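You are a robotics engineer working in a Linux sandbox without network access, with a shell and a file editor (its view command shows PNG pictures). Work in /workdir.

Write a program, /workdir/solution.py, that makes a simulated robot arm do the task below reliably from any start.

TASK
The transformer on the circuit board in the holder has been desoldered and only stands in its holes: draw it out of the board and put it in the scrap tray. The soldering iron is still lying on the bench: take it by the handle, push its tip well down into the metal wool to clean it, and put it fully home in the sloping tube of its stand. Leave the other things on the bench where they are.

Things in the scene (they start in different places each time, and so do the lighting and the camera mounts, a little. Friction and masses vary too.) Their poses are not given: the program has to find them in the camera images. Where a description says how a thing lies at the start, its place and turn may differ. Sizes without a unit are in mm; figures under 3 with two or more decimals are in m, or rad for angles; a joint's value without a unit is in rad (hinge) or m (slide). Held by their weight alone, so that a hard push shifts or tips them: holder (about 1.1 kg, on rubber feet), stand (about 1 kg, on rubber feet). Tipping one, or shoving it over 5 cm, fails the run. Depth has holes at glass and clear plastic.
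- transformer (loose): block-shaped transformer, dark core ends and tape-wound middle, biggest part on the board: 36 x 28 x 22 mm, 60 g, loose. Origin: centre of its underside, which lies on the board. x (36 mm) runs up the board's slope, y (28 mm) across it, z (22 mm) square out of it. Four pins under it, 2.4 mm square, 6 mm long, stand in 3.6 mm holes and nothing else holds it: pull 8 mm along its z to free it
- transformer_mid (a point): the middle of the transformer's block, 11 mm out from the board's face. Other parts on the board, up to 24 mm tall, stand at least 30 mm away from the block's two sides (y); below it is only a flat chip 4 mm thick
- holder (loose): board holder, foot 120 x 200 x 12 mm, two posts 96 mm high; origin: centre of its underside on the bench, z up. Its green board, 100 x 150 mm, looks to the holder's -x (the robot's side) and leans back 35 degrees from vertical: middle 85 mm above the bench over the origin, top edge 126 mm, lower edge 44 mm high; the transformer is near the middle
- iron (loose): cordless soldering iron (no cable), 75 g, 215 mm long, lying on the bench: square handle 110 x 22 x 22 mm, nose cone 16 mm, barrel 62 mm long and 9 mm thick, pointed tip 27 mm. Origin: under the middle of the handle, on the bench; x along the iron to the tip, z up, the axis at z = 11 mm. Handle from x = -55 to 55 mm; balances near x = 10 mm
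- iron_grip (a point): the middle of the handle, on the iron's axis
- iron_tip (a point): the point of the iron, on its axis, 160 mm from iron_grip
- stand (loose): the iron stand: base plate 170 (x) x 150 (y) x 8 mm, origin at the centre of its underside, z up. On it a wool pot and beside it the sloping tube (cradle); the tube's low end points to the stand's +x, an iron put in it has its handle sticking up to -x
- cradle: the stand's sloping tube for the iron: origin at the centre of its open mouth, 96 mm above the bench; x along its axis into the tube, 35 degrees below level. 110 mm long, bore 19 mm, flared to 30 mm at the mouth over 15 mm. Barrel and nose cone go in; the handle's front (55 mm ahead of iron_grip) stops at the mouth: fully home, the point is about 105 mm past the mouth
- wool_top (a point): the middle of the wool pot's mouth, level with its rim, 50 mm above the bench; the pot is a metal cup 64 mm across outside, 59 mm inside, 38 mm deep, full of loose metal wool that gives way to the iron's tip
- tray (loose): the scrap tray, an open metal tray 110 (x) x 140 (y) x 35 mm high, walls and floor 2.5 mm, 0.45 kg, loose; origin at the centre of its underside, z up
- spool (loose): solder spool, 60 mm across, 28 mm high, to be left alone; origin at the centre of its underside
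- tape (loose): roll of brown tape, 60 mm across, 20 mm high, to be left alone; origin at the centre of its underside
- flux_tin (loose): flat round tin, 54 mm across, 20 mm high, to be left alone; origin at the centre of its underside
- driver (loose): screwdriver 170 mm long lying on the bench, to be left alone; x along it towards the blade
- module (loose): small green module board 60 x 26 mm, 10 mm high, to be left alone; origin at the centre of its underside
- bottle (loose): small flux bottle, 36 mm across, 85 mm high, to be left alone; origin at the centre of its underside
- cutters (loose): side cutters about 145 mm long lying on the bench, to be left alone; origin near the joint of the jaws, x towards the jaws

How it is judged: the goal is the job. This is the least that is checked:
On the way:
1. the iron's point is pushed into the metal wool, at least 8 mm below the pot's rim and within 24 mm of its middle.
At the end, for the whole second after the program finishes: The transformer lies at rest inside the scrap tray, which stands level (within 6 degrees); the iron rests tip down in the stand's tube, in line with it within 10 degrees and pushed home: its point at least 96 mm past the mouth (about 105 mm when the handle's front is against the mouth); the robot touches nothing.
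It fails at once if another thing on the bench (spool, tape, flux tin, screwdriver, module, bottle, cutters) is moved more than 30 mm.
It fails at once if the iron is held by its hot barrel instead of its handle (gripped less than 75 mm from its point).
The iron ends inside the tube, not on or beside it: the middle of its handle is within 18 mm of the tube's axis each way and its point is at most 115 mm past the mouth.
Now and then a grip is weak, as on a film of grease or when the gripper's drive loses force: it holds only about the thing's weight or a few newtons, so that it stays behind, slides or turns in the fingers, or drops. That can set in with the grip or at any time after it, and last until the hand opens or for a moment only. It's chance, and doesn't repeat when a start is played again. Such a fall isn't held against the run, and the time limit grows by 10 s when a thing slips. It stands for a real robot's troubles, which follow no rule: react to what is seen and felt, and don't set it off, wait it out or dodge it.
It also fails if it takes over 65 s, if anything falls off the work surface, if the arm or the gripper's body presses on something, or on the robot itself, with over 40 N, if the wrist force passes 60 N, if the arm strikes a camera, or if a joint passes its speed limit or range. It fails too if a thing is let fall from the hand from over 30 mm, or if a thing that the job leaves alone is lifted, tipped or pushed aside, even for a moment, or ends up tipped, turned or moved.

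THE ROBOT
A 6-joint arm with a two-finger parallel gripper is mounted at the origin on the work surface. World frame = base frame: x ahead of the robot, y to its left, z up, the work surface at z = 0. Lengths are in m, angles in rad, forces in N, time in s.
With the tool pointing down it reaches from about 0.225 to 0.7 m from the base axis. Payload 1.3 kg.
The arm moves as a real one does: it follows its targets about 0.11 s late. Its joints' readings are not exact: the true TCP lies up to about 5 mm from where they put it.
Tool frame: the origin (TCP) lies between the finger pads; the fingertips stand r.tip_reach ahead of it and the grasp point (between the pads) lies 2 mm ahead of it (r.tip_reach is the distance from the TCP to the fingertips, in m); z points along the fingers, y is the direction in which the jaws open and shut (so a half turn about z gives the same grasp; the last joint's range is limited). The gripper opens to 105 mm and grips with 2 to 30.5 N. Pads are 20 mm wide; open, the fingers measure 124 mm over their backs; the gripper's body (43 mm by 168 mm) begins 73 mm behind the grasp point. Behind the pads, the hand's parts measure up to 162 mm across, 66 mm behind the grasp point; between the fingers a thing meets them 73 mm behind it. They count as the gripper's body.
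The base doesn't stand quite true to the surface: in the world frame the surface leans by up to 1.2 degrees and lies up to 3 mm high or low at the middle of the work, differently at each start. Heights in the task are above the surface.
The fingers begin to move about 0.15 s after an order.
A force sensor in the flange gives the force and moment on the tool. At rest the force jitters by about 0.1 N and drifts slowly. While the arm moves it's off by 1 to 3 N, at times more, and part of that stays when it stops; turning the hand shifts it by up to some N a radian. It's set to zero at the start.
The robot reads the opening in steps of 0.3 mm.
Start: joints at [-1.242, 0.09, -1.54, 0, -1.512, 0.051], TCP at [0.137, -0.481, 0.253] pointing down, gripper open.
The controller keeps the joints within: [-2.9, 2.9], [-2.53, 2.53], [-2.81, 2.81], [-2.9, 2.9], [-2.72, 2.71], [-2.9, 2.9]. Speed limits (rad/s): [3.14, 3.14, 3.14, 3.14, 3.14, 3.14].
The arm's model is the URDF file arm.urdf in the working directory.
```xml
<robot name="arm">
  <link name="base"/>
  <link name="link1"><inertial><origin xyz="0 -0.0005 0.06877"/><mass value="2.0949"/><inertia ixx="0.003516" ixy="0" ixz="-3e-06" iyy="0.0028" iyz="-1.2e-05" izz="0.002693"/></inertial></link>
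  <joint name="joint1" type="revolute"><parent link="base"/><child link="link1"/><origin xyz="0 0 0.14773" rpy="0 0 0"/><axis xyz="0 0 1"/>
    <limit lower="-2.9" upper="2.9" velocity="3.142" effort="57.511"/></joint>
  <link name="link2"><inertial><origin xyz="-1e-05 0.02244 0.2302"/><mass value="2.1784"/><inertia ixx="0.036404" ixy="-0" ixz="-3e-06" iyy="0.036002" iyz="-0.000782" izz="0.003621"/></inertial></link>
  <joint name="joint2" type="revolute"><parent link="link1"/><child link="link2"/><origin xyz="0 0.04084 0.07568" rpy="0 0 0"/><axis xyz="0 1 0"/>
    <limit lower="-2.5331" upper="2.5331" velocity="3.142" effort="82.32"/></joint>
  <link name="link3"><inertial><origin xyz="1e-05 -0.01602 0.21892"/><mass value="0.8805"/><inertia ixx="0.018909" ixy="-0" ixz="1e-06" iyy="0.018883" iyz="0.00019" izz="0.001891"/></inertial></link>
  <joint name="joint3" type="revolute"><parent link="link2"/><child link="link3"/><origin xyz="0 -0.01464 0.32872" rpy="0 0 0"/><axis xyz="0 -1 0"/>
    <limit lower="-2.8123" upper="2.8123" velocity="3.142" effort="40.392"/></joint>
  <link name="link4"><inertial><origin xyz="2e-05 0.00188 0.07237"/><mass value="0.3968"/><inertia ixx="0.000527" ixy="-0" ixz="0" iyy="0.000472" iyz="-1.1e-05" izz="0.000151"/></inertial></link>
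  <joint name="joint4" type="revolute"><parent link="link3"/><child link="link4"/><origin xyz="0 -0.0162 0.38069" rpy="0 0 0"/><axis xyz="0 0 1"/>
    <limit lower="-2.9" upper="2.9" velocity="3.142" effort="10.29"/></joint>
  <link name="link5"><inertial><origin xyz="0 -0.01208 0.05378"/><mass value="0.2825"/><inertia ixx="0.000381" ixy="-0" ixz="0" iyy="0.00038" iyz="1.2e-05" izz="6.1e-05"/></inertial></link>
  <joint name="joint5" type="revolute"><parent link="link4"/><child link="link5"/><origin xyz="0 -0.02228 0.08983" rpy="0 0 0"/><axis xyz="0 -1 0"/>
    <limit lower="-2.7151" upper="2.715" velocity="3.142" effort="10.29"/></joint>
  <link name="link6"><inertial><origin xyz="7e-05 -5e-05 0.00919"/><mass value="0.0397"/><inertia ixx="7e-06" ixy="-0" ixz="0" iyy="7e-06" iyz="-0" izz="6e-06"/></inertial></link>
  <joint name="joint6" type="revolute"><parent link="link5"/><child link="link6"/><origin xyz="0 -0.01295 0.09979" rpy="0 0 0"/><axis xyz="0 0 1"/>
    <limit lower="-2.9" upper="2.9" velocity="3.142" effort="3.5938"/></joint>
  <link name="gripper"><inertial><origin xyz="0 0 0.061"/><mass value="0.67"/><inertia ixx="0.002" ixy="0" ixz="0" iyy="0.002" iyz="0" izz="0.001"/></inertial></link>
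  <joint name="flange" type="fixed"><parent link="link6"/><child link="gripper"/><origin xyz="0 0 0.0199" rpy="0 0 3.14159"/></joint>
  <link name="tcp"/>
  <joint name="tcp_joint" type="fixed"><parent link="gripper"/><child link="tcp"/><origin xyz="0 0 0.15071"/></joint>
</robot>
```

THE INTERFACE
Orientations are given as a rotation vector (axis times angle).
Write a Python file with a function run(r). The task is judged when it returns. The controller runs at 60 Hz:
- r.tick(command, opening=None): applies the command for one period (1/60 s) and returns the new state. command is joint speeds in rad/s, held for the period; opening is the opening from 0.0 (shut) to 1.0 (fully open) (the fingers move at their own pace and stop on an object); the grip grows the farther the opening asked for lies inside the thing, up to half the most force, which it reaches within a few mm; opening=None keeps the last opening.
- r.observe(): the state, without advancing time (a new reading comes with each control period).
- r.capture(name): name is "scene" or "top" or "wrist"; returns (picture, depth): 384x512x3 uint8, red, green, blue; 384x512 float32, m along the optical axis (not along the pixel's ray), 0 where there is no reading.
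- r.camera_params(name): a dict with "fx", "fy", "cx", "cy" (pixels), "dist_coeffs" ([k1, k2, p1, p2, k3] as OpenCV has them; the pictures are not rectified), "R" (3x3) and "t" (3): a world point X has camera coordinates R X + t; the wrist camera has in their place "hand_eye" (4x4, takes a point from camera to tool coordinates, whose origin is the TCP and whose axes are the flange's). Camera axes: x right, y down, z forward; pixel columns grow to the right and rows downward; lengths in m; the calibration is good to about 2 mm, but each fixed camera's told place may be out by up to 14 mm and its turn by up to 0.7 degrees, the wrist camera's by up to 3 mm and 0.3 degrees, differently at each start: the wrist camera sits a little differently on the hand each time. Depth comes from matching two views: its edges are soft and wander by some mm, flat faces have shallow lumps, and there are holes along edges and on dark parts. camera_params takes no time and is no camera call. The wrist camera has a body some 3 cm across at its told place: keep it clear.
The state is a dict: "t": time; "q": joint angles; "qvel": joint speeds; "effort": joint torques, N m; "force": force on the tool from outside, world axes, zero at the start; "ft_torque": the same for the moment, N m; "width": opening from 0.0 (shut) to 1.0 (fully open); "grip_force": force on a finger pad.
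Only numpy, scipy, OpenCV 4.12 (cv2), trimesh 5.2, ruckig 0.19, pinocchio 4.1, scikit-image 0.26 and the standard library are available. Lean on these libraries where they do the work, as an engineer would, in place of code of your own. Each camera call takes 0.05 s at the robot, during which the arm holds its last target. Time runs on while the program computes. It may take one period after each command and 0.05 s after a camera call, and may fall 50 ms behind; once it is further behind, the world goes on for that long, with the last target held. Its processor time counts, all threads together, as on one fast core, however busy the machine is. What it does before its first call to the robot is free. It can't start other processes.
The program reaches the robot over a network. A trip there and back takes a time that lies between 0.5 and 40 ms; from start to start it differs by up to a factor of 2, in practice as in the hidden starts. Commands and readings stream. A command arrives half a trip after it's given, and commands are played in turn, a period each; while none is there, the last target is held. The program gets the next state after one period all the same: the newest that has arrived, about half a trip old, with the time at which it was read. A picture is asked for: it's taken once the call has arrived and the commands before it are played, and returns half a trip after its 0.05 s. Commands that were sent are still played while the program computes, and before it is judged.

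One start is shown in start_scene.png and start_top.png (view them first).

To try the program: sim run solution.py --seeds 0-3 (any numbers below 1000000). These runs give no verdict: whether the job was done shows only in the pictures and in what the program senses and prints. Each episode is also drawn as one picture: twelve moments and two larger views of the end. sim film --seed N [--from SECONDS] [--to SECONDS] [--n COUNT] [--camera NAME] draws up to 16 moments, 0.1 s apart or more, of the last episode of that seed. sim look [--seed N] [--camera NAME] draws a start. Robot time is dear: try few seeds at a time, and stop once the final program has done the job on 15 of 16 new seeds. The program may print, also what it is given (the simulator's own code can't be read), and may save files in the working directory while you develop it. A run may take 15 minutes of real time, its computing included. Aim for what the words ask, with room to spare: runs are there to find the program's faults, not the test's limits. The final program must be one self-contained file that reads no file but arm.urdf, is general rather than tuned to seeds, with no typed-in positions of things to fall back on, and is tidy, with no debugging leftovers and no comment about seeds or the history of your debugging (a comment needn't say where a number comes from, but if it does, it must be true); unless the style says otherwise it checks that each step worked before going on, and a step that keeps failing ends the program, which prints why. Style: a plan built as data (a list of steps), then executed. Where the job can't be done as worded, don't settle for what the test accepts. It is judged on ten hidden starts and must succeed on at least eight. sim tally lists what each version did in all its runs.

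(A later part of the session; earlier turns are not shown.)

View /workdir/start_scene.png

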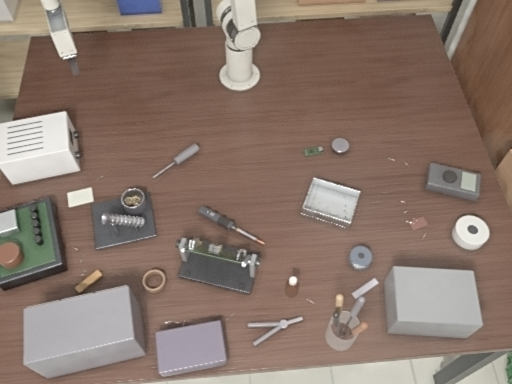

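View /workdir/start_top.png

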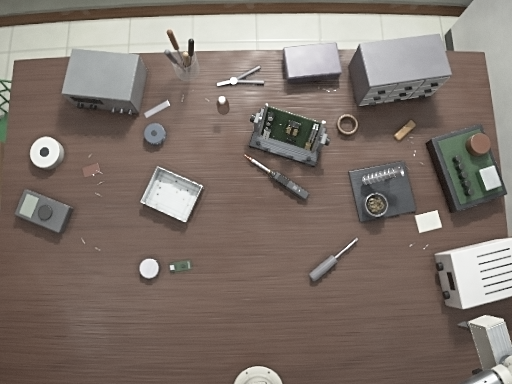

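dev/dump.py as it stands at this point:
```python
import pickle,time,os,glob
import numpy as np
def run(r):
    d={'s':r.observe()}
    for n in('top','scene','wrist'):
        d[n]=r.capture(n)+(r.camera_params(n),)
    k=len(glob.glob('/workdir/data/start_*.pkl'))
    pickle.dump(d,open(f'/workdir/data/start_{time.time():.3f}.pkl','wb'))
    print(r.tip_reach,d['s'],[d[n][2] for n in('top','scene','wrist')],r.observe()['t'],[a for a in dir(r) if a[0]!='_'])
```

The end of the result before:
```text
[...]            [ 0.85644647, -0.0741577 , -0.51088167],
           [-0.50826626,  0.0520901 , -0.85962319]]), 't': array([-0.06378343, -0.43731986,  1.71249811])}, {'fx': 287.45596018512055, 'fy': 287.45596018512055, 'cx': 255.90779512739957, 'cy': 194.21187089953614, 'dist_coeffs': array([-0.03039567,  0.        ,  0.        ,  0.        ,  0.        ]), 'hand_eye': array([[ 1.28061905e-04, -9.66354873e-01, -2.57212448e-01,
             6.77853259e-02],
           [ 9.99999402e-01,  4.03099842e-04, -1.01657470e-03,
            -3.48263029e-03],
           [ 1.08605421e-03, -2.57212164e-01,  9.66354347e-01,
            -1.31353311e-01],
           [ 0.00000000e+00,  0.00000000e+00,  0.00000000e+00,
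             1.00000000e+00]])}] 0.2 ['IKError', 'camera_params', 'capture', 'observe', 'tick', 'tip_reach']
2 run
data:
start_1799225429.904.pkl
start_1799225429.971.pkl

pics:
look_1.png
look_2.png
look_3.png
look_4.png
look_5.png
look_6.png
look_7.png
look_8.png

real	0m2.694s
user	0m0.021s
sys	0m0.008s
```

```bash
cd /workdir; sim run dev/dump.py --seeds 2-11 | grep seed; i=0; for f in data/start_1*.pkl; do mv $f data/s$i.pkl; i=$((i+1)); done; ls data
cat > dev/v.py <<'E'
import pickle,numpy as np,cv2
def cloud(dep,p,R=None,t=None):
    K=np.array([[p['fx'],0,p['cx']],[0,p['fy'],p['cy']],[0,0,1]])
    u,v=np.meshgrid(np.arange(512.),np.arange(384.))
    n=cv2.undistortPoints(np.stack([u,v],-1).reshape(-1,1,2),K,p['dist_coeffs']).reshape(384,512,2)
    X=np.dstack([n,np.ones((384,512))])*dep[...,None]
    return (X-p['t'])@p['R']
if __name__=='__main__':
  rows=[]
  for s in (0,1):
    d=pickle.load(open(f'data/s{s}.pkl','rb'))
    for n in('top','scene'):
        im,dep,p=d[n];X=cloud(dep,p)
        h=cv2.applyColorMap(np.clip((X[...,2]+.02)/.16*255,0,255).astype(np.uint8),cv2.COLORMAP_TURBO);h[dep==0]=0
        rows.append(np.hstack([cv2.resize(a[70:300,90:450],None,fx=2,fy=2,interpolation=0) for a in(im[...,::-1],h)]))
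  cv2.imwrite('m.png',np.vstack(rows))
E
python3 dev/v.py
```

View /workdir/m.png

```text
seed 2: ran (1.52 s)
seed 3: ran (1.55 s)
seed 4: ran (1.53 s)
seed 5: ran (1.52 s)
seed 6: ran (1.51 s)
seed 7: ran (1.56 s)
seed 8: ran (1.51 s)
seed 9: ran (1.51 s)
seed 10: ran (1.54 s)
seed 11: ran (1.52 s)
s0.pkl
s1.pkl
s10.pkl
s11.pkl
s2.pkl
s3.pkl
s4.pkl
s5.pkl
s6.pkl
s7.pkl
s8.pkl
s9.pkl
```

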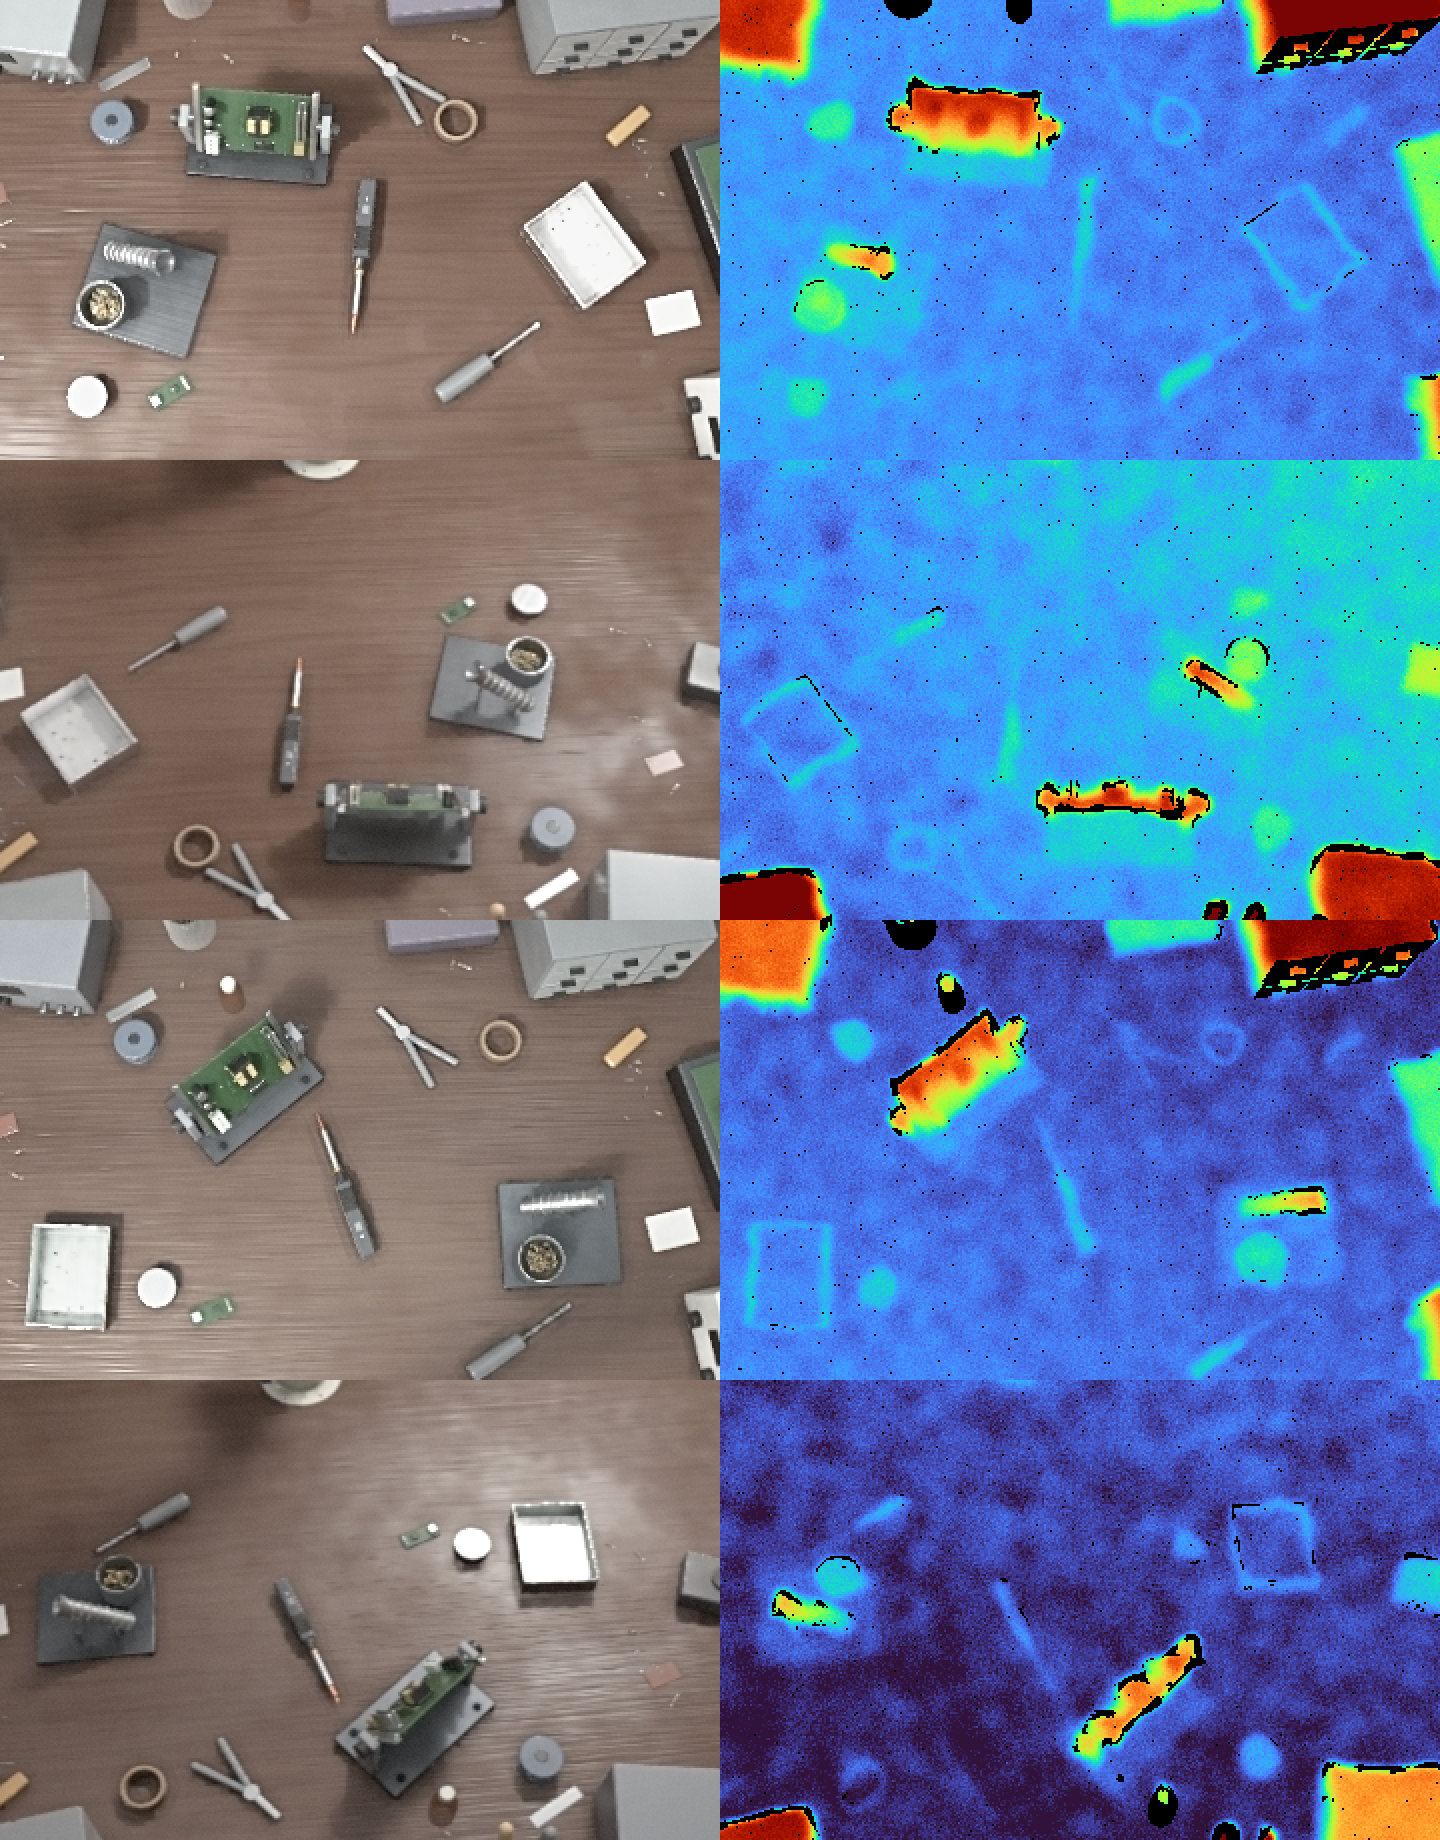

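```bash
cd /workdir; cat > dev/v2.py <<'E'
import sys;sys.path.insert(0,'dev')
from v import *
from scipy import ndimage as ni
rows=[]
for s in range(12):
    d=pickle.load(open(f'data/s{s}.pkl','rb'))
    im,dep,p=d['top'];X=cloud(dep,p)
    P=X[(dep>0)&(X[...,0]>.1)&(X[...,0]<.75)&(abs(X[...,1])<.5)&(abs(X[...,2])<.04)]
    k=np.ones(len(P),bool);A=np.c_[P[:,:2],np.ones(len(P))]
    for th in(.01,.006,.004,.004):
        c=np.linalg.lstsq(A[k],P[k,2],rcond=None)[0];k=abs(A@c-P[:,2])<th
    print(s,c.round(4),np.std((A@c-P[:,2])[k]))
    h=X[...,2]-X[...,:2]@c[:2]-c[2]
    res=.0025;H=np.full((240,400),-1.,np.float32);C=np.zeros((240,400,3),np.uint8)
    i=((.78-X[...,0])/res).astype(int);j=((.5-X[...,1])/res).astype(int)
    ok=(dep>0)&(i>=0)&(i<240)&(j>=0)&(j<400);o=np.argsort(h[ok])
    H[i[ok][o],j[ok][o]]=h[ok][o];C[i[ok][o],j[ok][o]]=im[ok][o]
    idx=ni.distance_transform_edt(H==-1,return_distances=False,return_indices=True);H=H[tuple(idx)];C=C[tuple(idx)]
    rows.append(np.hstack([C[...,::-1],cv2.applyColorMap(np.clip((H+.005)/.08*255,0,255).astype(np.uint8),cv2.COLORMAP_TURBO)]))
cv2.imwrite('m.png',np.vstack([np.hstack(rows[i:i+2]) for i in range(0,12,2)]))
E
python3 dev/v2.py
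```

View /workdir/m.png

```text
0 [-0.0019  0.0125  0.0097] 0.0020789821957888244
1 [-0.0186  0.0091  0.0091] 0.0020867987792626635
2 [-0.0002  0.018  -0.0031] 0.002088821933328561
3 [ 0.0175 -0.0025 -0.0013] 0.002082403629504948
4 [0.008  0.0163 0.0071] 0.0020900326255687946
5 [-0.0151 -0.0022 -0.0056] 0.002098068939031753
6 [-0.0109 -0.0046  0.0093] 0.0020896663294723426
7 [-0.0064 -0.0027  0.0119] 0.002088859132639009
8 [ 0.0194  0.0152 -0.0116] 0.0020893715674225196
9 [-0.0109 -0.0089  0.0089] 0.0020926456836556297
10 [-0.0159  0.017   0.0055] 0.00210501060576082
11 [ 0.0012 -0.0076  0.0005] 0.0020933021957502533
```

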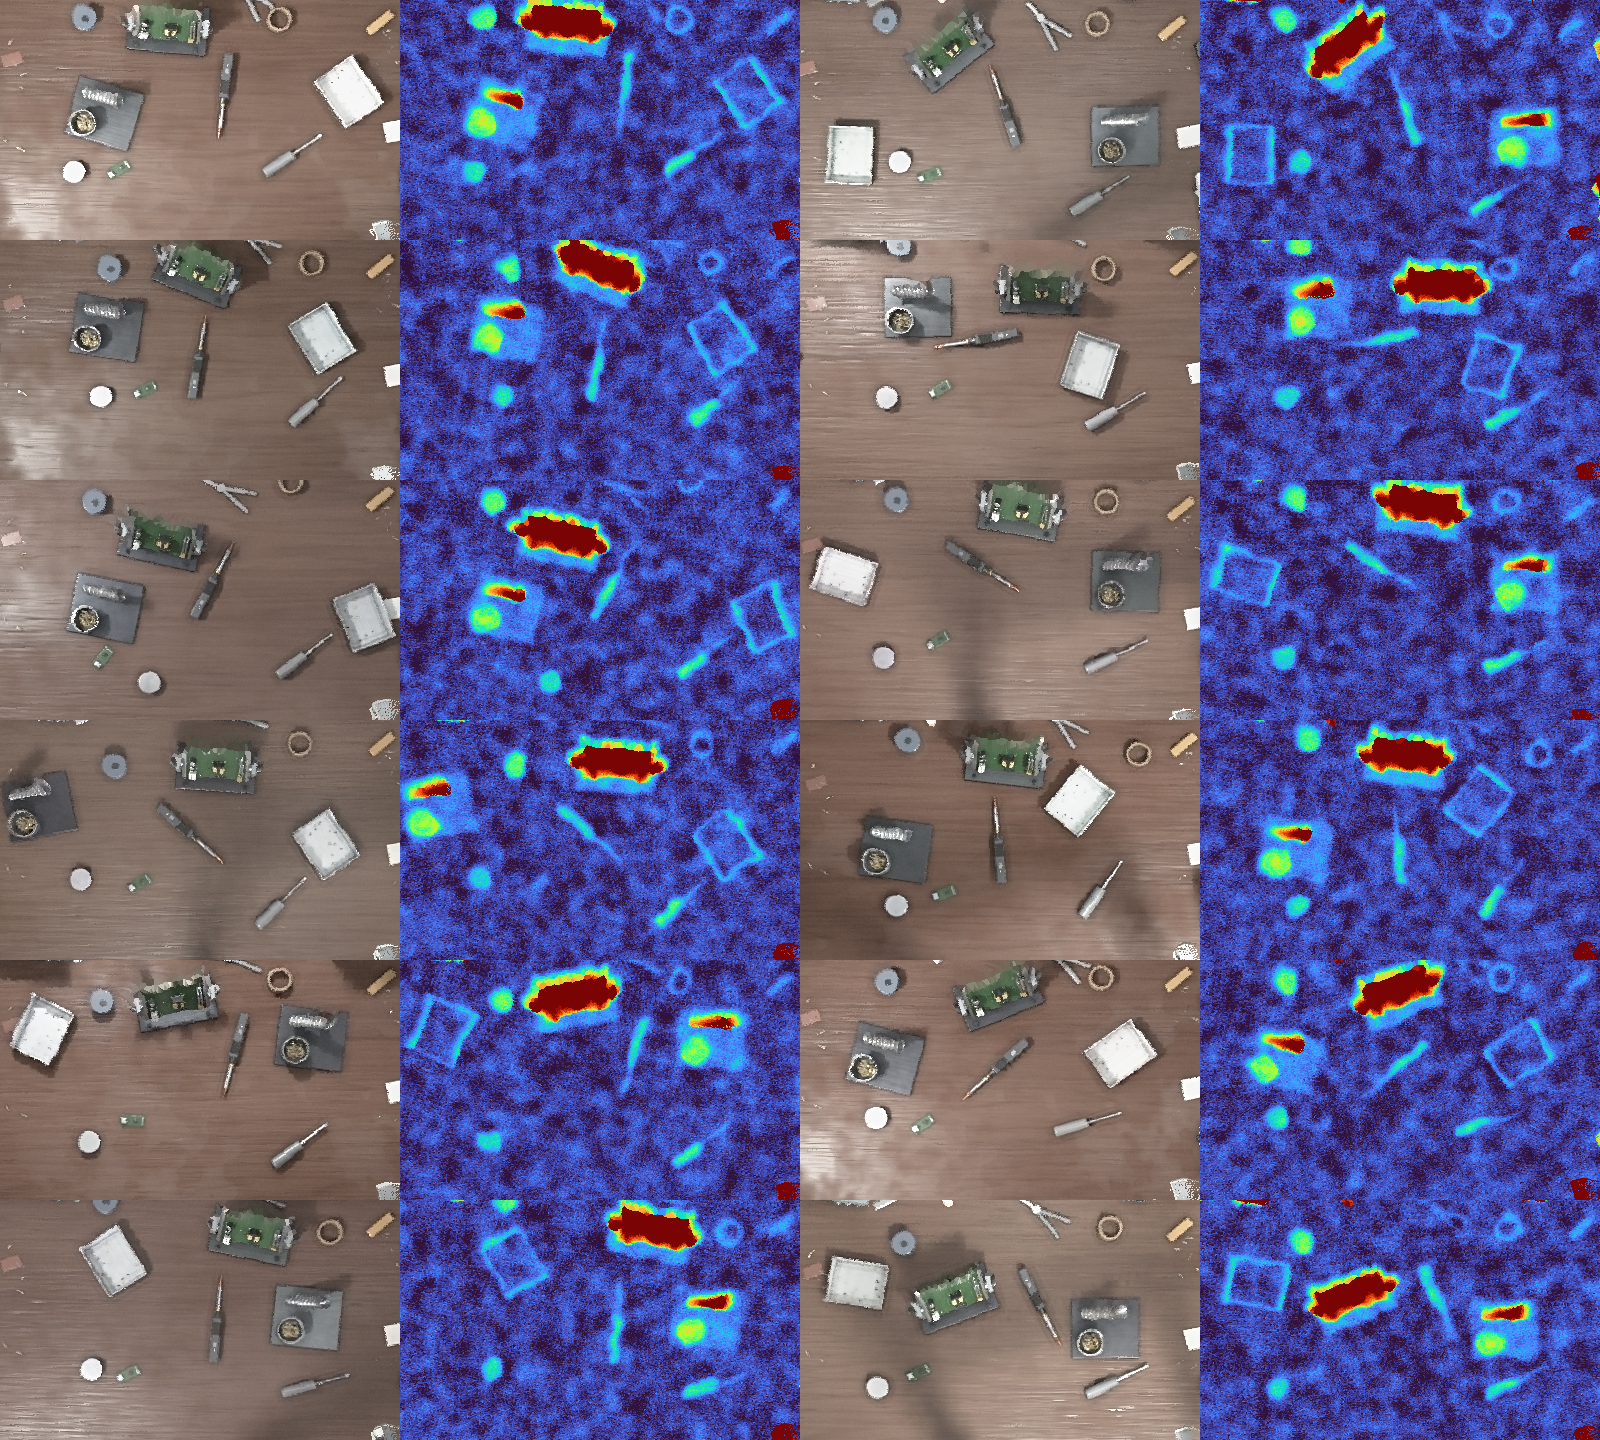

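```bash
cd /workdir; cat > dev/base.py <<'E'
import os
from dataclasses import dataclass

import cv2
import numpy as np
import pinocchio as pin
from scipy import ndimage, optimize
from scipy.spatial.transform import Rotation

cv2.setNumThreads(1)
DT = 1 / 60
UP = np.array([0.0, 0.0, 1.0])
rad = np.radians

class StepFailed(Exception):
    pass

def unit(v):
    return np.asarray(v, float) / np.linalg.norm(v)

def pose(R=np.eye(3), p=(0, 0, 0)):
    T = np.eye(4)
    T[:3, :3], T[:3, 3] = R, p
    return T

def shift(x=0.0, y=0.0, z=0.0):
    return pose(p=(x, y, z))

def turn(axis, angle):
    return pose(Rotation.from_euler(axis, angle).as_matrix())

def moved(T, v):
    return pose(T[:3, :3], T[:3, 3] + v)

def frame(p, z, x):
    z = unit(z)
    x = unit(x - z * np.dot(x, z))
    return pose(np.column_stack([x, np.cross(z, x), z]), p)

def apply(T, points):
    return np.asarray(points) @ T[:3, :3].T + T[:3, 3]

inv = np.linalg.inv

class Kinematics:
    LIMIT = np.array([2.9, 2.53, 2.81, 2.9, 2.71, 2.9]) - 0.05
    def __init__(self):
        self.model = pin.buildModelFromUrdf("/workdir/arm.urdf")
        self.data = self.model.createData()
        self.tcp = self.model.getFrameId("tcp")

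    def fk(self, q):
        pin.forwardKinematics(self.model, self.data, q)
        return pin.updateFramePlacement(self.model, self.data, self.tcp).homogeneous

    def track(self, T, q, rounds=30):
        q = q.copy()
        for _ in range(rounds):
            now = self.fk(q)
            error = np.concatenate([T[:3, 3] - now[:3, 3], pin.log3(T[:3, :3] @ now[:3, :3].T)])
            if error @ error < 1e-10:
                return q
            J = pin.computeFrameJacobian(self.model, self.data, q, self.tcp, pin.LOCAL_WORLD_ALIGNED)
            step = J.T @ np.linalg.solve(J @ J.T + 1e-5 * np.eye(6), error)
            q += step * min(1.0, 0.5 / np.abs(step).max())
        return None

    def solve(self, T):
        wrist = T[:3, 3] - 0.27 * T[:3, 2]
        if np.linalg.norm(wrist - [0, 0, 0.223]) > 0.79:
            return None
        q = np.array([np.arctan2(wrist[1], wrist[0]), 0.6, -1.2, 0, -1.2, 0])
        x = self.fk(q)[:3, :3].T @ T[:3, 0]
        q[5] = np.arctan2(x[1], x[0])
        q = self.track(T, q)
        if q is None:
            return None
        q = (q + np.pi) % (2 * np.pi) - np.pi
        return q if self.sound(q) else None

    def sound(self, q):
        return (np.abs(q) < self.LIMIT).all() and q[2] < -0.25 and q[4] < -0.25

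class Lens:
    def __init__(self, params):
        self.params = params
        self.K = np.array([[params["fx"], 0, params["cx"]], [0, params["fy"], params["cy"]], [0, 0, 1]])
        self.dist = np.asarray(params["dist_coeffs"], float)
        u, v = np.meshgrid(np.arange(512.0), np.arange(384.0))
        flat = cv2.undistortPoints(np.dstack([u, v]).reshape(-1, 1, 2), self.K, self.dist)
        self.rays = np.dstack([flat.reshape(384, 512, 2), np.ones((384, 512))]).astype(np.float32)

class View:
    def __init__(self, lens, T, rgb, depth):
        self.lens, self.T, self.rgb, self.depth = lens, T, rgb, depth
        self.valid = depth > 0
    def points(self, origin=np.eye(4)):
        T = (inv(origin) @ self.T).astype(np.float32)
        return cv2.transform(self.lens.rays * self.depth[..., None], T[:3])
    def pixels(self, points):
        p = apply(inv(self.T), points)
        xy = p[..., :2] / p[..., 2:]
        xy = xy * (1 + self.lens.dist[0] * (xy ** 2).sum(-1, keepdims=True))
        return xy @ self.lens.K[:2, :2].T + self.lens.K[:2, 2]

def fit_plane(points, bands):
    A = np.column_stack([points[:, :2], np.ones(len(points))])
    c = np.array([0, 0, np.median(points[:, 2])])
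    for band in bands:
        near = np.abs(A @ c - points[:, 2]) < band
        c = np.linalg.lstsq(A[near], points[near, 2], rcond=None)[0]
    return frame([0, 0, c[2]], [-c[0], -c[1], 1], np.array([1.0, 0, 0]))

class BenchMap:
    CELL = 0.004
    LOW, HIGH = np.array([0.1, -0.62]), np.array([0.9, 0.62])
    def __init__(self, view):
        p = view.points()[::3, ::3][view.valid[::3, ::3]]
        self.plane = fit_plane(p[(p[:, 0] > 0.1) & (p[:, 0] < 0.75) & (np.abs(p[:, 1]) < 0.5)], (0.02, 0.008, 0.005, 0.004))
        p, rgb = view.points(self.plane)[view.valid], view.rgb[view.valid]
        shape = tuple(np.round((self.HIGH - self.LOW) / self.CELL).astype(int))
        cell = np.round((p[:, :2] - self.LOW) / self.CELL).astype(int)
        keep = np.flatnonzero((cell >= 0).all(1) & (cell < shape).all(1) & (p[:, 2] > -0.02))
        keep = keep[np.argsort(p[keep, 2])]
        source = np.full(shape, -1)
        source[tuple(cell[keep].T)] = keep
        source = source[tuple(ndimage.distance_transform_edt(source < 0, return_distances=False, return_indices=True))]
        self.height, self.rgb = p[source, 2], rgb[source].astype(np.float32)

    def match(self, layers, yaws, reach):
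        n = int(reach / self.CELL)
        u, v = np.mgrid[-n:n + 1, -n:n + 1] * self.CELL
        best = (-1,)
        images = [cv2.copyMakeBorder(im.astype(np.float32), n, n, n, n, cv2.BORDER_CONSTANT) for im, _ in layers]
        for yaw in yaws:
            x, y = np.cos(yaw) * u + np.sin(yaw) * v, np.cos(yaw) * v - np.sin(yaw) * u
            score = 0
            for image, (_, model) in zip(images, layers):
                template, mask = model(x, y)
                template = cv2.GaussianBlur(template.astype(np.float32), (0, 0), 1.0)
                score = score + np.nan_to_num(cv2.matchTemplate(image, template, cv2.TM_CCOEFF_NORMED, mask=mask.astype(np.float32)), posinf=0, neginf=0) / len(layers)
            i = np.unravel_index(score.argmax(), score.shape)
            if score[i] > best[0]:
                best = score[i], self.plane @ shift(*(self.LOW + np.array(i) * self.CELL)) @ turn("z", yaw)
        return best

def box(x, y, x0, x1, half):
    return (x > x0) & (x < x1) & (np.abs(y) < half)

def holder_heights(x, y):
    h = 0.012 * box(x, y, -0.06, 0.06, 0.1)
    h = np.where(box(x, y, -0.012, 0.012, 0.105), 0.09, h)
    h = np.where(box(x, y, -0.032, 0.03, 0.08), np.minimum(0.095 + 1.2 * x, 0.12), h)
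    return h, box(x, y, -0.07, 0.07, 0.115)

def stand_heights(x, y):
    h = 0.008 * box(x, y, -0.085, 0.085, 0.075)
    h = np.where(np.hypot(x - 0.035, y - 0.038) < 0.032, 0.045, h)
    h = np.where(box(x, y + 0.037, -0.06, 0.045, 0.013), 0.07 - 0.6 * x, h)
    return h, box(x, y, -0.09, 0.09, 0.08)

def tray_heights(x, y):
    return 0.02 * (box(x, y, -0.059, 0.059, 0.074) & ~box(x, y, -0.049, 0.049, 0.064)), box(x, y, -0.072, 0.072, 0.087)

def tray_outline(x, y):
    return box(x, y, -0.055, 0.055, 0.07), box(x, y, -0.072, 0.072, 0.087)

def iron_heights(x, y):
    return 0.02 * box(x, y, -0.055, 0.06, 0.011) + 0.01 * box(x, y, 0.06, 0.15, 0.005), box(x, y, -0.07, 0.165, 0.028)

def iron_outline(x, y):
    return box(x, y, -0.055, 0.06, 0.011) | box(x, y, 0.06, 0.135, 0.005), box(x, y, -0.07, 0.165, 0.028)

def greyness(rgb):
    return np.clip(1 - (rgb[..., 0] - rgb[..., 2]) / (rgb[..., 0] + 1) / 0.2, 0, 1)

def coarse(m):
    g=greyness(m.rgb)
    return dict(holder=m.match([(m.height,holder_heights)],rad(np.arange(-60,61,5)),.13),
      stand=m.match([(m.height,stand_heights)],rad(np.arange(0,360,8)),.12),
      tray=m.match([(m.height,tray_heights),(g,tray_outline)],rad(np.arange(0,180,6)),.11),
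      iron=m.match([(m.height,iron_heights),(g,iron_outline)],rad(np.arange(0,360,5)),.17))

def fixed_view(rec):
    im,dep,p=rec
    return View(Lens(p),inv(pose(p['R'],p['t'])),im,dep)
E
cat > dev/t1.py <<'E'
import sys,time,pickle;sys.path.insert(0,'dev')
from base import *
k=Kinematics();print(k.fk(np.array([0,0.09,-1.54,0,-1.512,0])).round(2))
rows=[]
for s in range(12):
    d=pickle.load(open(f'data/s{s}.pkl','rb'));v=fixed_view(d['top'])
    t=time.process_time();m=BenchMap(v);t1=time.process_time();c=coarse(m);t2=time.process_time()
    print(s,round(t1-t,2),round(t2-t1,2),{n:(round(float(a),2),T[:2,3].round(3).tolist(),round(np.degrees(np.arctan2(T[1,0],T[0,0])))) for n,(a,T) in c.items()})
    im=v.rgb[...,::-1].copy()
    for n,(a,T) in c.items():
        p=v.pixels(apply(T,[[0,0,0],[.1,0,0]])).astype(int);cv2.arrowedLine(im,p[0],p[1],(0,255,255),1);cv2.putText(im,n[:2],p[0],0,.4,(0,0,255))
    rows.append(im[50:300])
cv2.imwrite('m.png',np.vstack([np.hstack(rows[i:i+3]) for i in range(0,12,3)]))
E
python3 dev/t1.py
```

View /workdir/m.png

```text
[[ 1.    0.   -0.    0.5 ]
 [ 0.   -1.    0.   -0.03]
 [-0.   -0.   -1.    0.25]
 [ 0.    0.    0.    1.  ]]
0 0.03 3.04 {'holder': (0.88, [0.72, 0.088], -5), 'stand': (0.9, [0.5, 0.256], 80), 'tray': (0.79, [0.548, -0.368], 126), 'iron': (0.87, [0.592, -0.064], 175)}
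1 0.02 3.1 {'holder': (0.88, [0.664, 0.14], 40), 'stand': (0.9, [0.44, -0.308], 96), 'tray': (0.78, [0.392, 0.376], 84), 'iron': (0.88, [0.464, -0.028], 20)}
2 0.03 3.04 {'holder': (0.88, [0.712, 0.004], -25), 'stand': (0.88, [0.564, 0.248], 88), 'tray': (0.77, [0.532, -0.304], 120), 'iron': (0.9, [0.436, 0.012], -10)}
3 0.03 3.06 {'holder': (0.87, [0.668, -0.1], -5), 'stand': (0.85, [0.612, 0.22], 96), 'tray': (0.79, [0.464, -0.224], 72), 'iron': (0.88, [0.54, 0.008], 100)}
4 0.03 3.0 {'holder': (0.9, [0.64, 0.1], -10), 'stand': (0.91, [0.464, 0.252], 80), 'tray': (0.76, [0.436, -0.408], 114), 'iron': (0.88, [0.484, -0.008], -30)}
5 0.03 3.13 {'holder': (0.87, [0.712, -0.056], -10), 'stand': (0.89, [0.528, -0.304], 88), 'tray': (0.78, [0.54, 0.384], 162), 'iron': (0.88, [0.588, 0.088], -125)}
6 0.03 3.11 {'holder': (0.91, [0.672, -0.044], -5), 'stand': (0.85, [0.564, 0.424], 104), 'tray': (0.77, [0.468, -0.316], 126), 'iron': (0.9, [0.528, 0.064], -130)}
7 0.03 3.13 {'holder': (0.89, [0.688, -0.016], -5), 'stand': (0.91, [0.46, 0.28], 88), 'tray': (0.77, [0.576, -0.2], 54), 'iron': (0.9, [0.424, -0.0], 5)}
8 0.03 3.05 {'holder': (0.88, [0.688, 0.068], 10), 'stand': (0.89, [0.588, -0.268], 88), 'tray': (0.79, [0.604, 0.396], 66), 'iron': (0.91, [0.588, -0.096], 165)}
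9 0.02 3.04 {'holder': (0.88, [0.704, 0.008], 20), 'stand': (0.88, [0.536, 0.304], 80), 'tray': (0.79, [0.548, -0.3], 36), 'iron': (0.88, [0.536, -0.024], 130)}
10 0.03 2.99 {'holder': (0.88, [0.704, -0.132], -15), 'stand': (0.91, [0.488, -0.26], 88), 'tray': (0.77, [0.624, 0.216], 120), 'iron': (0.88, [0.428, -0.036], -5)}
11 0.03 3.02 {'holder': (0.91, [0.54, 0.12], 20), 'stand': (0.89, [0.46, -0.256], 96), 'tray': (0.85, [0.572, 0.356], 168), 'iron': (0.89, [0.564, -0.076], -155)}
```

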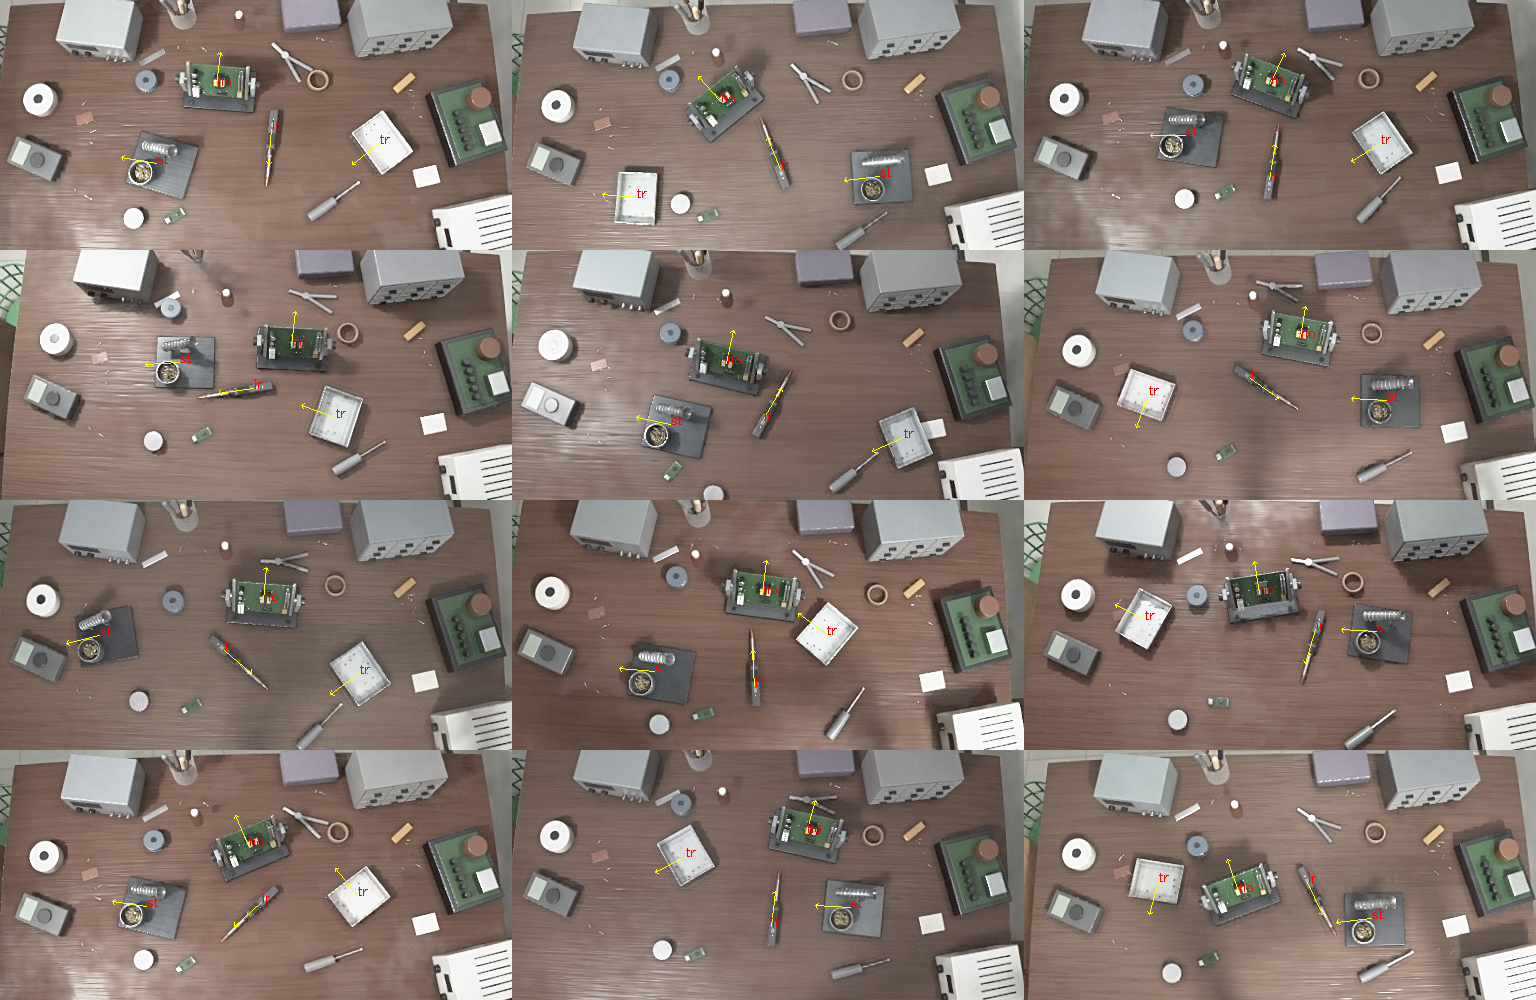

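```bash
cd /workdir; python3 - <<'E'
s=open('dev/base.py').read()
a=s.index('    def match(');b=s.index('def box(')
s=s[:a]+'''    def match(self, model, yaws):
        """The pose on the bench where a model's picture agrees best with the map, and how well (up to 1)."""
        _, place, yaw = self._sweep(model, yaws, (self.LOW + self.HIGH) / 2, 0.62, 2 * self.CELL)
        score, place, yaw = self._sweep(model, yaw + rad(np.arange(-10, 11, 2)), place, 0.19, self.CELL)
        return score, self.plane @ shift(*place) @ turn("z", yaw)

    def _sweep(self, model, yaws, centre, radius, cell):
        (x0, x1, half), draw = model
        x, y = np.meshgrid(np.arange(x0, x1, cell / 4), np.arange(-half, half, cell / 4), indexing="ij")
        templates = {name: ndimage.gaussian_filter(np.float32(layer), 4)[::4, ::4].copy() for name, layer in draw(x, y).items()}
        layers = {name: cv2.GaussianBlur(self.layers[name], (0, 0), cell / self.CELL / 2) for name in templates}
        size, results = int(2 * radius / cell), []
        for yaw in yaws:
            R = turn("z", yaw)[:2, :2]
            corner = centre - R @ [radius, radius]
            to_map = (np.column_stack([R[:, ::-1] * cell, corner - self.LOW]) / self.CELL)[::-1]
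            score = 0
            for name, template in templates.items():
                turned = cv2.warpAffine(layers[name], to_map, (size, size), flags=cv2.INTER_LINEAR | cv2.WARP_INVERSE_MAP)
                score = score + cv2.matchTemplate(turned, template, cv2.TM_CCOEFF_NORMED) / len(templates)
            i = np.unravel_index(score.argmax(), score.shape)
            results.append((score[i], corner + R @ (np.array(i) * cell - [x0, -half]), yaw))
        return max(results, key=lambda result: result[0])

'''+s[b:]
s=s.replace("        self.height, self.rgb = p[source, 2], rgb[source].astype(np.float32)","        self.height = p[source, 2]\n        self.layers = {'height': self.height, 'grey': greyness(rgb[source])}")
a=s.index('def holder_heights(');b=s.index('def fixed_view(')
s=s[:a]+'''def draw_holder(x, y):
    h = 0.012 * box(x, y, -0.06, 0.06, 0.1)
    h = np.where(box(x, y, -0.012, 0.012, 0.105), 0.09, h)
    return {"height": np.where(box(x, y, -0.032, 0.03, 0.08), np.minimum(0.095 + 1.2 * x, 0.12), h)}

def draw_stand(x, y):
    h = 0.008 * box(x, y, -0.085, 0.085, 0.075)
    h = np.where(np.hypot(x - 0.035, y - 0.038) < 0.032, 0.045, h)
    return {"height": np.where(box(x, y + 0.037, -0.06, 0.045, 0.013), 0.07 - 0.6 * x, h)}

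def draw_tray(x, y):
    return {"height": box(x, y, -0.059, 0.059, 0.074) & ~box(x, y, -0.049, 0.049, 0.064), "grey": box(x, y, -0.055, 0.055, 0.07)}

def draw_iron(x, y):
    handle = box(x, y, -0.055, 0.06, 0.011)
    return {"height": handle + 0.5 * box(x, y, 0.06, 0.15, 0.005), "grey": handle | box(x, y, 0.06, 0.135, 0.005)}

HOLDER=((-0.07, 0.07, 0.115),draw_holder)
STAND=((-0.09, 0.09, 0.08),draw_stand)
TRAY=((-0.072, 0.072, 0.087),draw_tray)
IRON=((-0.07, 0.165, 0.028),draw_iron)

def greyness(rgb):
    rgb = rgb.astype(np.float32)
    return np.clip(1 - (rgb[..., 0] - rgb[..., 2]) / (rgb[..., 0] + 1) / 0.2, 0, 1)

def coarse(m):
    return dict(holder=m.match(HOLDER,rad(np.arange(-70,71,10))),
      stand=m.match(STAND,rad(np.arange(0,360,12))),
      tray=m.match(TRAY,rad(np.arange(0,180,10))),
      iron=m.match(IRON,rad(np.arange(0,360,6))))

'''+s[b:]
open('dev/base.py','w').write(s)
E
python3 dev/t1.py
cat > dev/look.py <<'E'
import sys,time,pickle;sys.path.insert(0,'/workdir/dev')
from base import *
def run(r):
    k=Kinematics();lw=Lens(r.camera_params('wrist'));HE=lw.params['hand_eye']
    s=r.observe();q=s['q'].copy();d={'top':r.capture('top')+(r.camera_params('top'),),'HE':HE,'wp':lw.params}
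    c={n:T for n,(a,T) in coarse(BenchMap(fixed_view(d['top']))).items()};d['c']=c
    print('t',r.observe()['t'])
    def go(T,name,op=None):
        nonlocal q
        g=k.solve(T)
        if g is None: print('no ik',name);return
        n=int(60*max(.8,np.abs(g-q).max()/1.2));q0=q.copy()
        for i in range(1,n+1):
            u=i/n;qn=q0+(g-q0)*(10*u**3-15*u**4+6*u**5);s=r.tick((qn-q)*60,op);q=qn
        e=[]
        for i in range(30):
            s=r.tick(np.zeros(6))
            if i%6==5:e.append(round(1e3*np.linalg.norm(k.fk(s['q'])[:3,3]-T[:3,3]),2))
        d[name]=r.capture('wrist')+(k.fk(s['q']),)
        print(name,g.round(2),e,(1e3*(s['q']-g)).round(1),s['force'].round(1),s['width'])
    def cam(target,dist,z,x):
        C=frame(target-dist*unit(z),z,x)@turn('z',np.pi/2)
        return C@inv(HE)
    p=apply(c['tray'],[0,0,0]);rr=unit(p*[1,1,0])
    go(cam(p,.33,-UP+.1*rr,rr),'tray')
    H=c['holder'];p=apply(H,[0,0,.09]);f=H[:3,0]
    z=f*np.cos(rad(60))-UP*np.sin(rad(60))
    go(frame(p-.13*z,z,f),'tr0')
    go(frame(p-.07*z,z,f),'tr1',.5)
    go(frame(p-.15*z,z,f),'tr2',0.)
    S=c['stand'];p=apply(S,[0,0,.05]);f=S[:3,0]
    go(cam(p,.29,-UP,f),'st0',1.)
    go(cam(apply(S,[-.03,0,.07]),.25,-UP+.7*f,f),'st1')
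    I=c['iron'];p=apply(I,[.04,0,0]);f=I[:3,0]*np.sign(I[0,0])
    go(cam(p,.33,-UP,f),'ir0')
    go(frame(apply(I,[0,0,.1]),-UP,f),'ir1')
    pickle.dump(d,open(f'/workdir/data/look_{time.time():.3f}.pkl','wb'))
E
sim run dev/look.py --seeds 0-1
```

```text
[[ 1.    0.   -0.    0.5 ]
 [ 0.   -1.    0.   -0.03]
 [-0.   -0.   -1.    0.25]
 [ 0.    0.    0.    1.  ]]
0 0.03 0.09 {'holder': (1.0, [1.04, -0.197], -80), 'stand': (1.0, [-0.015, -0.055], 112), 'tray': (0.83, [0.546, -0.369], 124), 'iron': (0.71, [0.948, -0.273], -72)}
1 0.02 0.09 {'holder': (1.0, [1.042, -0.167], -70), 'stand': (1.0, [1.005, 0.259], -80), 'tray': (0.72, [-0.063, 0.137], 112), 'iron': (0.92, [0.468, -0.025], 18)}
2 0.03 0.09 {'holder': (1.0, [1.065, -0.098], -64), 'stand': (1.0, [-0.019, 0.002], 116), 'tray': (0.82, [0.532, -0.303], 122), 'iron': (0.5, [0.973, 0.36], -62)}
3 0.03 0.09 {'holder': (1.0, [1.039, -0.203], -64), 'stand': (1.0, [0.986, 0.029], -86), 'tray': (0.5, [-0.02, -0.313], 130), 'iron': (0.5, [0.967, 0.285], -68)}
4 0.02 0.09 {'holder': (1.0, [1.037, -0.001], -62), 'stand': (0.0, [1.166, -0.276], 26), 'tray': (0.52, [0.108, -0.25], 154), 'iron': (0.92, [0.484, -0.007], -28)}
5 0.02 0.09 {'holder': (1.0, [1.049, 0.072], -70), 'stand': (0.83, [1.005, 0.202], -74), 'tray': (0.81, [0.54, 0.385], 162), 'iron': (0.74, [0.959, -0.026], -74)}
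6 0.02 0.09 {'holder': (1.0, [1.027, -0.029], -80), 'stand': (0.36, [0.872, -0.078], 62), 'tray': (0.15, [1.011, -0.081], 54), 'iron': (0.86, [0.975, 0.1], -64)}
7 0.03 0.09 {'holder': (1.0, [1.03, -0.141], -42), 'stand': (0.2, [0.899, 0.008], 82), 'tray': (0.82, [0.575, -0.197], 52), 'iron': (0.94, [0.425, 0.002], 4)}
8 0.03 0.09 {'holder': (0.89, [0.689, 0.066], 10), 'stand': (1.0, [1.008, 0.312], -76), 'tray': (0.5, [-0.027, -0.201], 120), 'iron': (0.91, [0.988, 0.351], -44)}
9 0.02 0.09 {'holder': (0.89, [0.703, 0.01], 20), 'stand': (0.04, [1.005, -0.059], 26), 'tray': (0.83, [0.544, -0.298], 34), 'iron': (0.92, [0.539, -0.024], 132)}
10 0.02 0.09 {'holder': (0.89, [0.707, -0.13], -12), 'stand': (1.0, [1.01, -0.353], 2), 'tray': (0.8, [0.624, 0.217], 120), 'iron': (0.46, [0.882, 0.377], -82)}
11 0.03 0.09 {'holder': (1.0, [1.051, -0.149], -30), 'stand': (1.0, [-0.018, 0.053], 114), 'tray': (0.89, [0.573, 0.357], 170), 'iron': (0.83, [0.947, -0.245], -78)}
seed 0: ran (2.91 s, 0.16 s of it while the program computed)
  peaks (forces smoothed over 0.04 s; joint_speed as a share of its limit): {'wrist_N': 2.39, 'joint_speed': 0.51}
  printed:
    t 0.225
    tray [-0.55  0.17 -1.64 -0.02 -0.98  0.05] [np.float64(3.92), np.float64(3.82), np.float64(3.29), np.float64(2.64), np.float64(2.2)] [-0.1 -1.   2.5 -0.  -0.1 -0.2] [-5.6 -1.2 -2.6] 0.9988577955454025
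    no ik tr0
    no ik tr1
    no ik tr2
    no ik st0
    no ik st1
    no ik ir0
    no ik ir1
seed 1: ran (4.44 s, 0.15 s of it while the program computed)
  peaks (forces smoothed over 0.04 s; joint_speed as a share of its limit): {'wrist_N': 2.48, 'joint_speed': 0.71}
  printed:
    t 0.2083
    no ik tray
    no ik tr0
    no ik tr1
    no ik tr2
    no ik st0
    no ik st1
    ir0 [-0.05 -0.14 -1.92  0.1  -1.12 -0.4 ] [np.float64(3.3), np.float64(2.58), np.float64(1.71), np.float64(1.01), np.float64(0.62)] [-0.4  0.1  1.  -0.3 -0.1  0.1] [0.2 8.1 1.4] 0.9988577955454025
    ir1 [-0.    0.11 -1.86  0.   -1.18 -0.32] [np.float64(0.96), np.float64(0.72), np.float64(0.9), np.float64(0.75), np.float64(0.56)] [-0.1 -1.3 -0.1 -0.   0.1 -0.1] [0.5 8.9 0.4] 0.9988577955454025
seed 0 drawn, picture: /workdir/pics/film_14_0.png
seed 1 drawn, picture: /workdir/pics/film_14_1.png
2 run
```

```bash
cd /workdir; rm data/look_*; python3 - <<'E'
s=open('dev/base.py').read()
s=s.replace("score = score + cv2.matchTemplate(turned, template, cv2.TM_CCOEFF_NORMED) / len(templates)","score = score + correlate(turned, template) / len(templates)")
s=s.replace("class BenchMap:",'''def correlate(image, template):
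    """Normalised correlation, which falls to zero where the image has far less contrast than the template."""
    score = cv2.matchTemplate(image, template - template.mean(), cv2.TM_CCORR) / template.size
    mean, square = (cv2.blur(a, template.shape[::-1], anchor=(0, 0))[:score.shape[0], :score.shape[1]]
                    for a in (image, image * image))
    return score / np.sqrt(template.var() * np.maximum(square - mean * mean, 0.25 * template.var()))

class BenchMap:''')
s=s.replace('''{"height": box(x, y, -0.059, 0.059, 0.074) & ~box(x, y, -0.049, 0.049, 0.064),''','''{"height": 0.015 * (box(x, y, -0.059, 0.059, 0.074) & ~box(x, y, -0.049, 0.049, 0.064)),''')
s=s.replace('''handle + 0.5 * box(x, y, 0.06, 0.15, 0.005)''','''0.018 * handle + 0.009 * box(x, y, 0.06, 0.15, 0.005)''')
open('dev/base.py','w').write(s)
E
python3 dev/t1.py
```

```text
[[ 1.    0.   -0.    0.5 ]
 [ 0.   -1.    0.   -0.03]
 [-0.   -0.   -1.    0.25]
 [ 0.    0.    0.    1.  ]]
0 0.03 0.1 {'holder': (0.89, [0.72, 0.087], -6), 'stand': (0.92, [0.502, 0.258], 76), 'tray': (0.83, [0.546, -0.369], 124), 'iron': (0.91, [0.591, -0.068], 172)}
1 0.03 0.1 {'holder': (0.89, [0.664, 0.138], 38), 'stand': (0.91, [0.442, -0.306], 92), 'tray': (0.85, [0.392, 0.374], 88), 'iron': (0.92, [0.468, -0.025], 18)}
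2 0.03 0.1 {'holder': (0.89, [0.712, 0.004], -22), 'stand': (0.89, [0.564, 0.249], 86), 'tray': (0.82, [0.532, -0.303], 122), 'iron': (0.92, [0.435, 0.012], -10)}
3 0.03 0.1 {'holder': (0.89, [0.67, -0.1], -2), 'stand': (0.86, [0.611, 0.223], 96), 'tray': (0.83, [0.465, -0.224], 72), 'iron': (0.92, [0.537, 0.01], 100)}
4 0.03 0.1 {'holder': (0.91, [0.641, 0.097], -12), 'stand': (0.92, [0.465, 0.254], 78), 'tray': (0.79, [0.434, -0.405], 114), 'iron': (0.92, [0.484, -0.007], -28)}
5 0.03 0.1 {'holder': (0.89, [0.716, -0.054], -10), 'stand': (0.91, [0.53, -0.307], 88), 'tray': (0.81, [0.54, 0.385], 162), 'iron': (0.92, [0.588, 0.085], -124)}
6 0.03 0.1 {'holder': (0.92, [0.673, -0.043], -6), 'stand': (0.87, [0.562, 0.426], 102), 'tray': (0.8, [0.469, -0.315], 124), 'iron': (0.93, [0.528, 0.064], -130)}
7 0.03 0.1 {'holder': (0.9, [0.69, -0.014], -6), 'stand': (0.92, [0.459, 0.28], 88), 'tray': (0.82, [0.575, -0.197], 52), 'iron': (0.94, [0.425, 0.002], 4)}
8 0.03 0.1 {'holder': (0.89, [0.689, 0.066], 10), 'stand': (0.91, [0.586, -0.273], 90), 'tray': (0.83, [0.603, 0.395], 66), 'iron': (0.93, [0.588, -0.098], 164)}
9 0.02 0.1 {'holder': (0.89, [0.703, 0.01], 20), 'stand': (0.89, [0.538, 0.303], 80), 'tray': (0.83, [0.544, -0.298], 34), 'iron': (0.92, [0.539, -0.024], 132)}
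10 0.03 0.1 {'holder': (0.89, [0.707, -0.13], -12), 'stand': (0.91, [0.487, -0.258], 88), 'tray': (0.8, [0.624, 0.217], 120), 'iron': (0.92, [0.429, -0.039], -4)}
11 0.03 0.1 {'holder': (0.92, [0.539, 0.121], 20), 'stand': (0.9, [0.457, -0.256], 96), 'tray': (0.89, [0.573, 0.357], 170), 'iron': (0.91, [0.558, -0.077], -152)}
```

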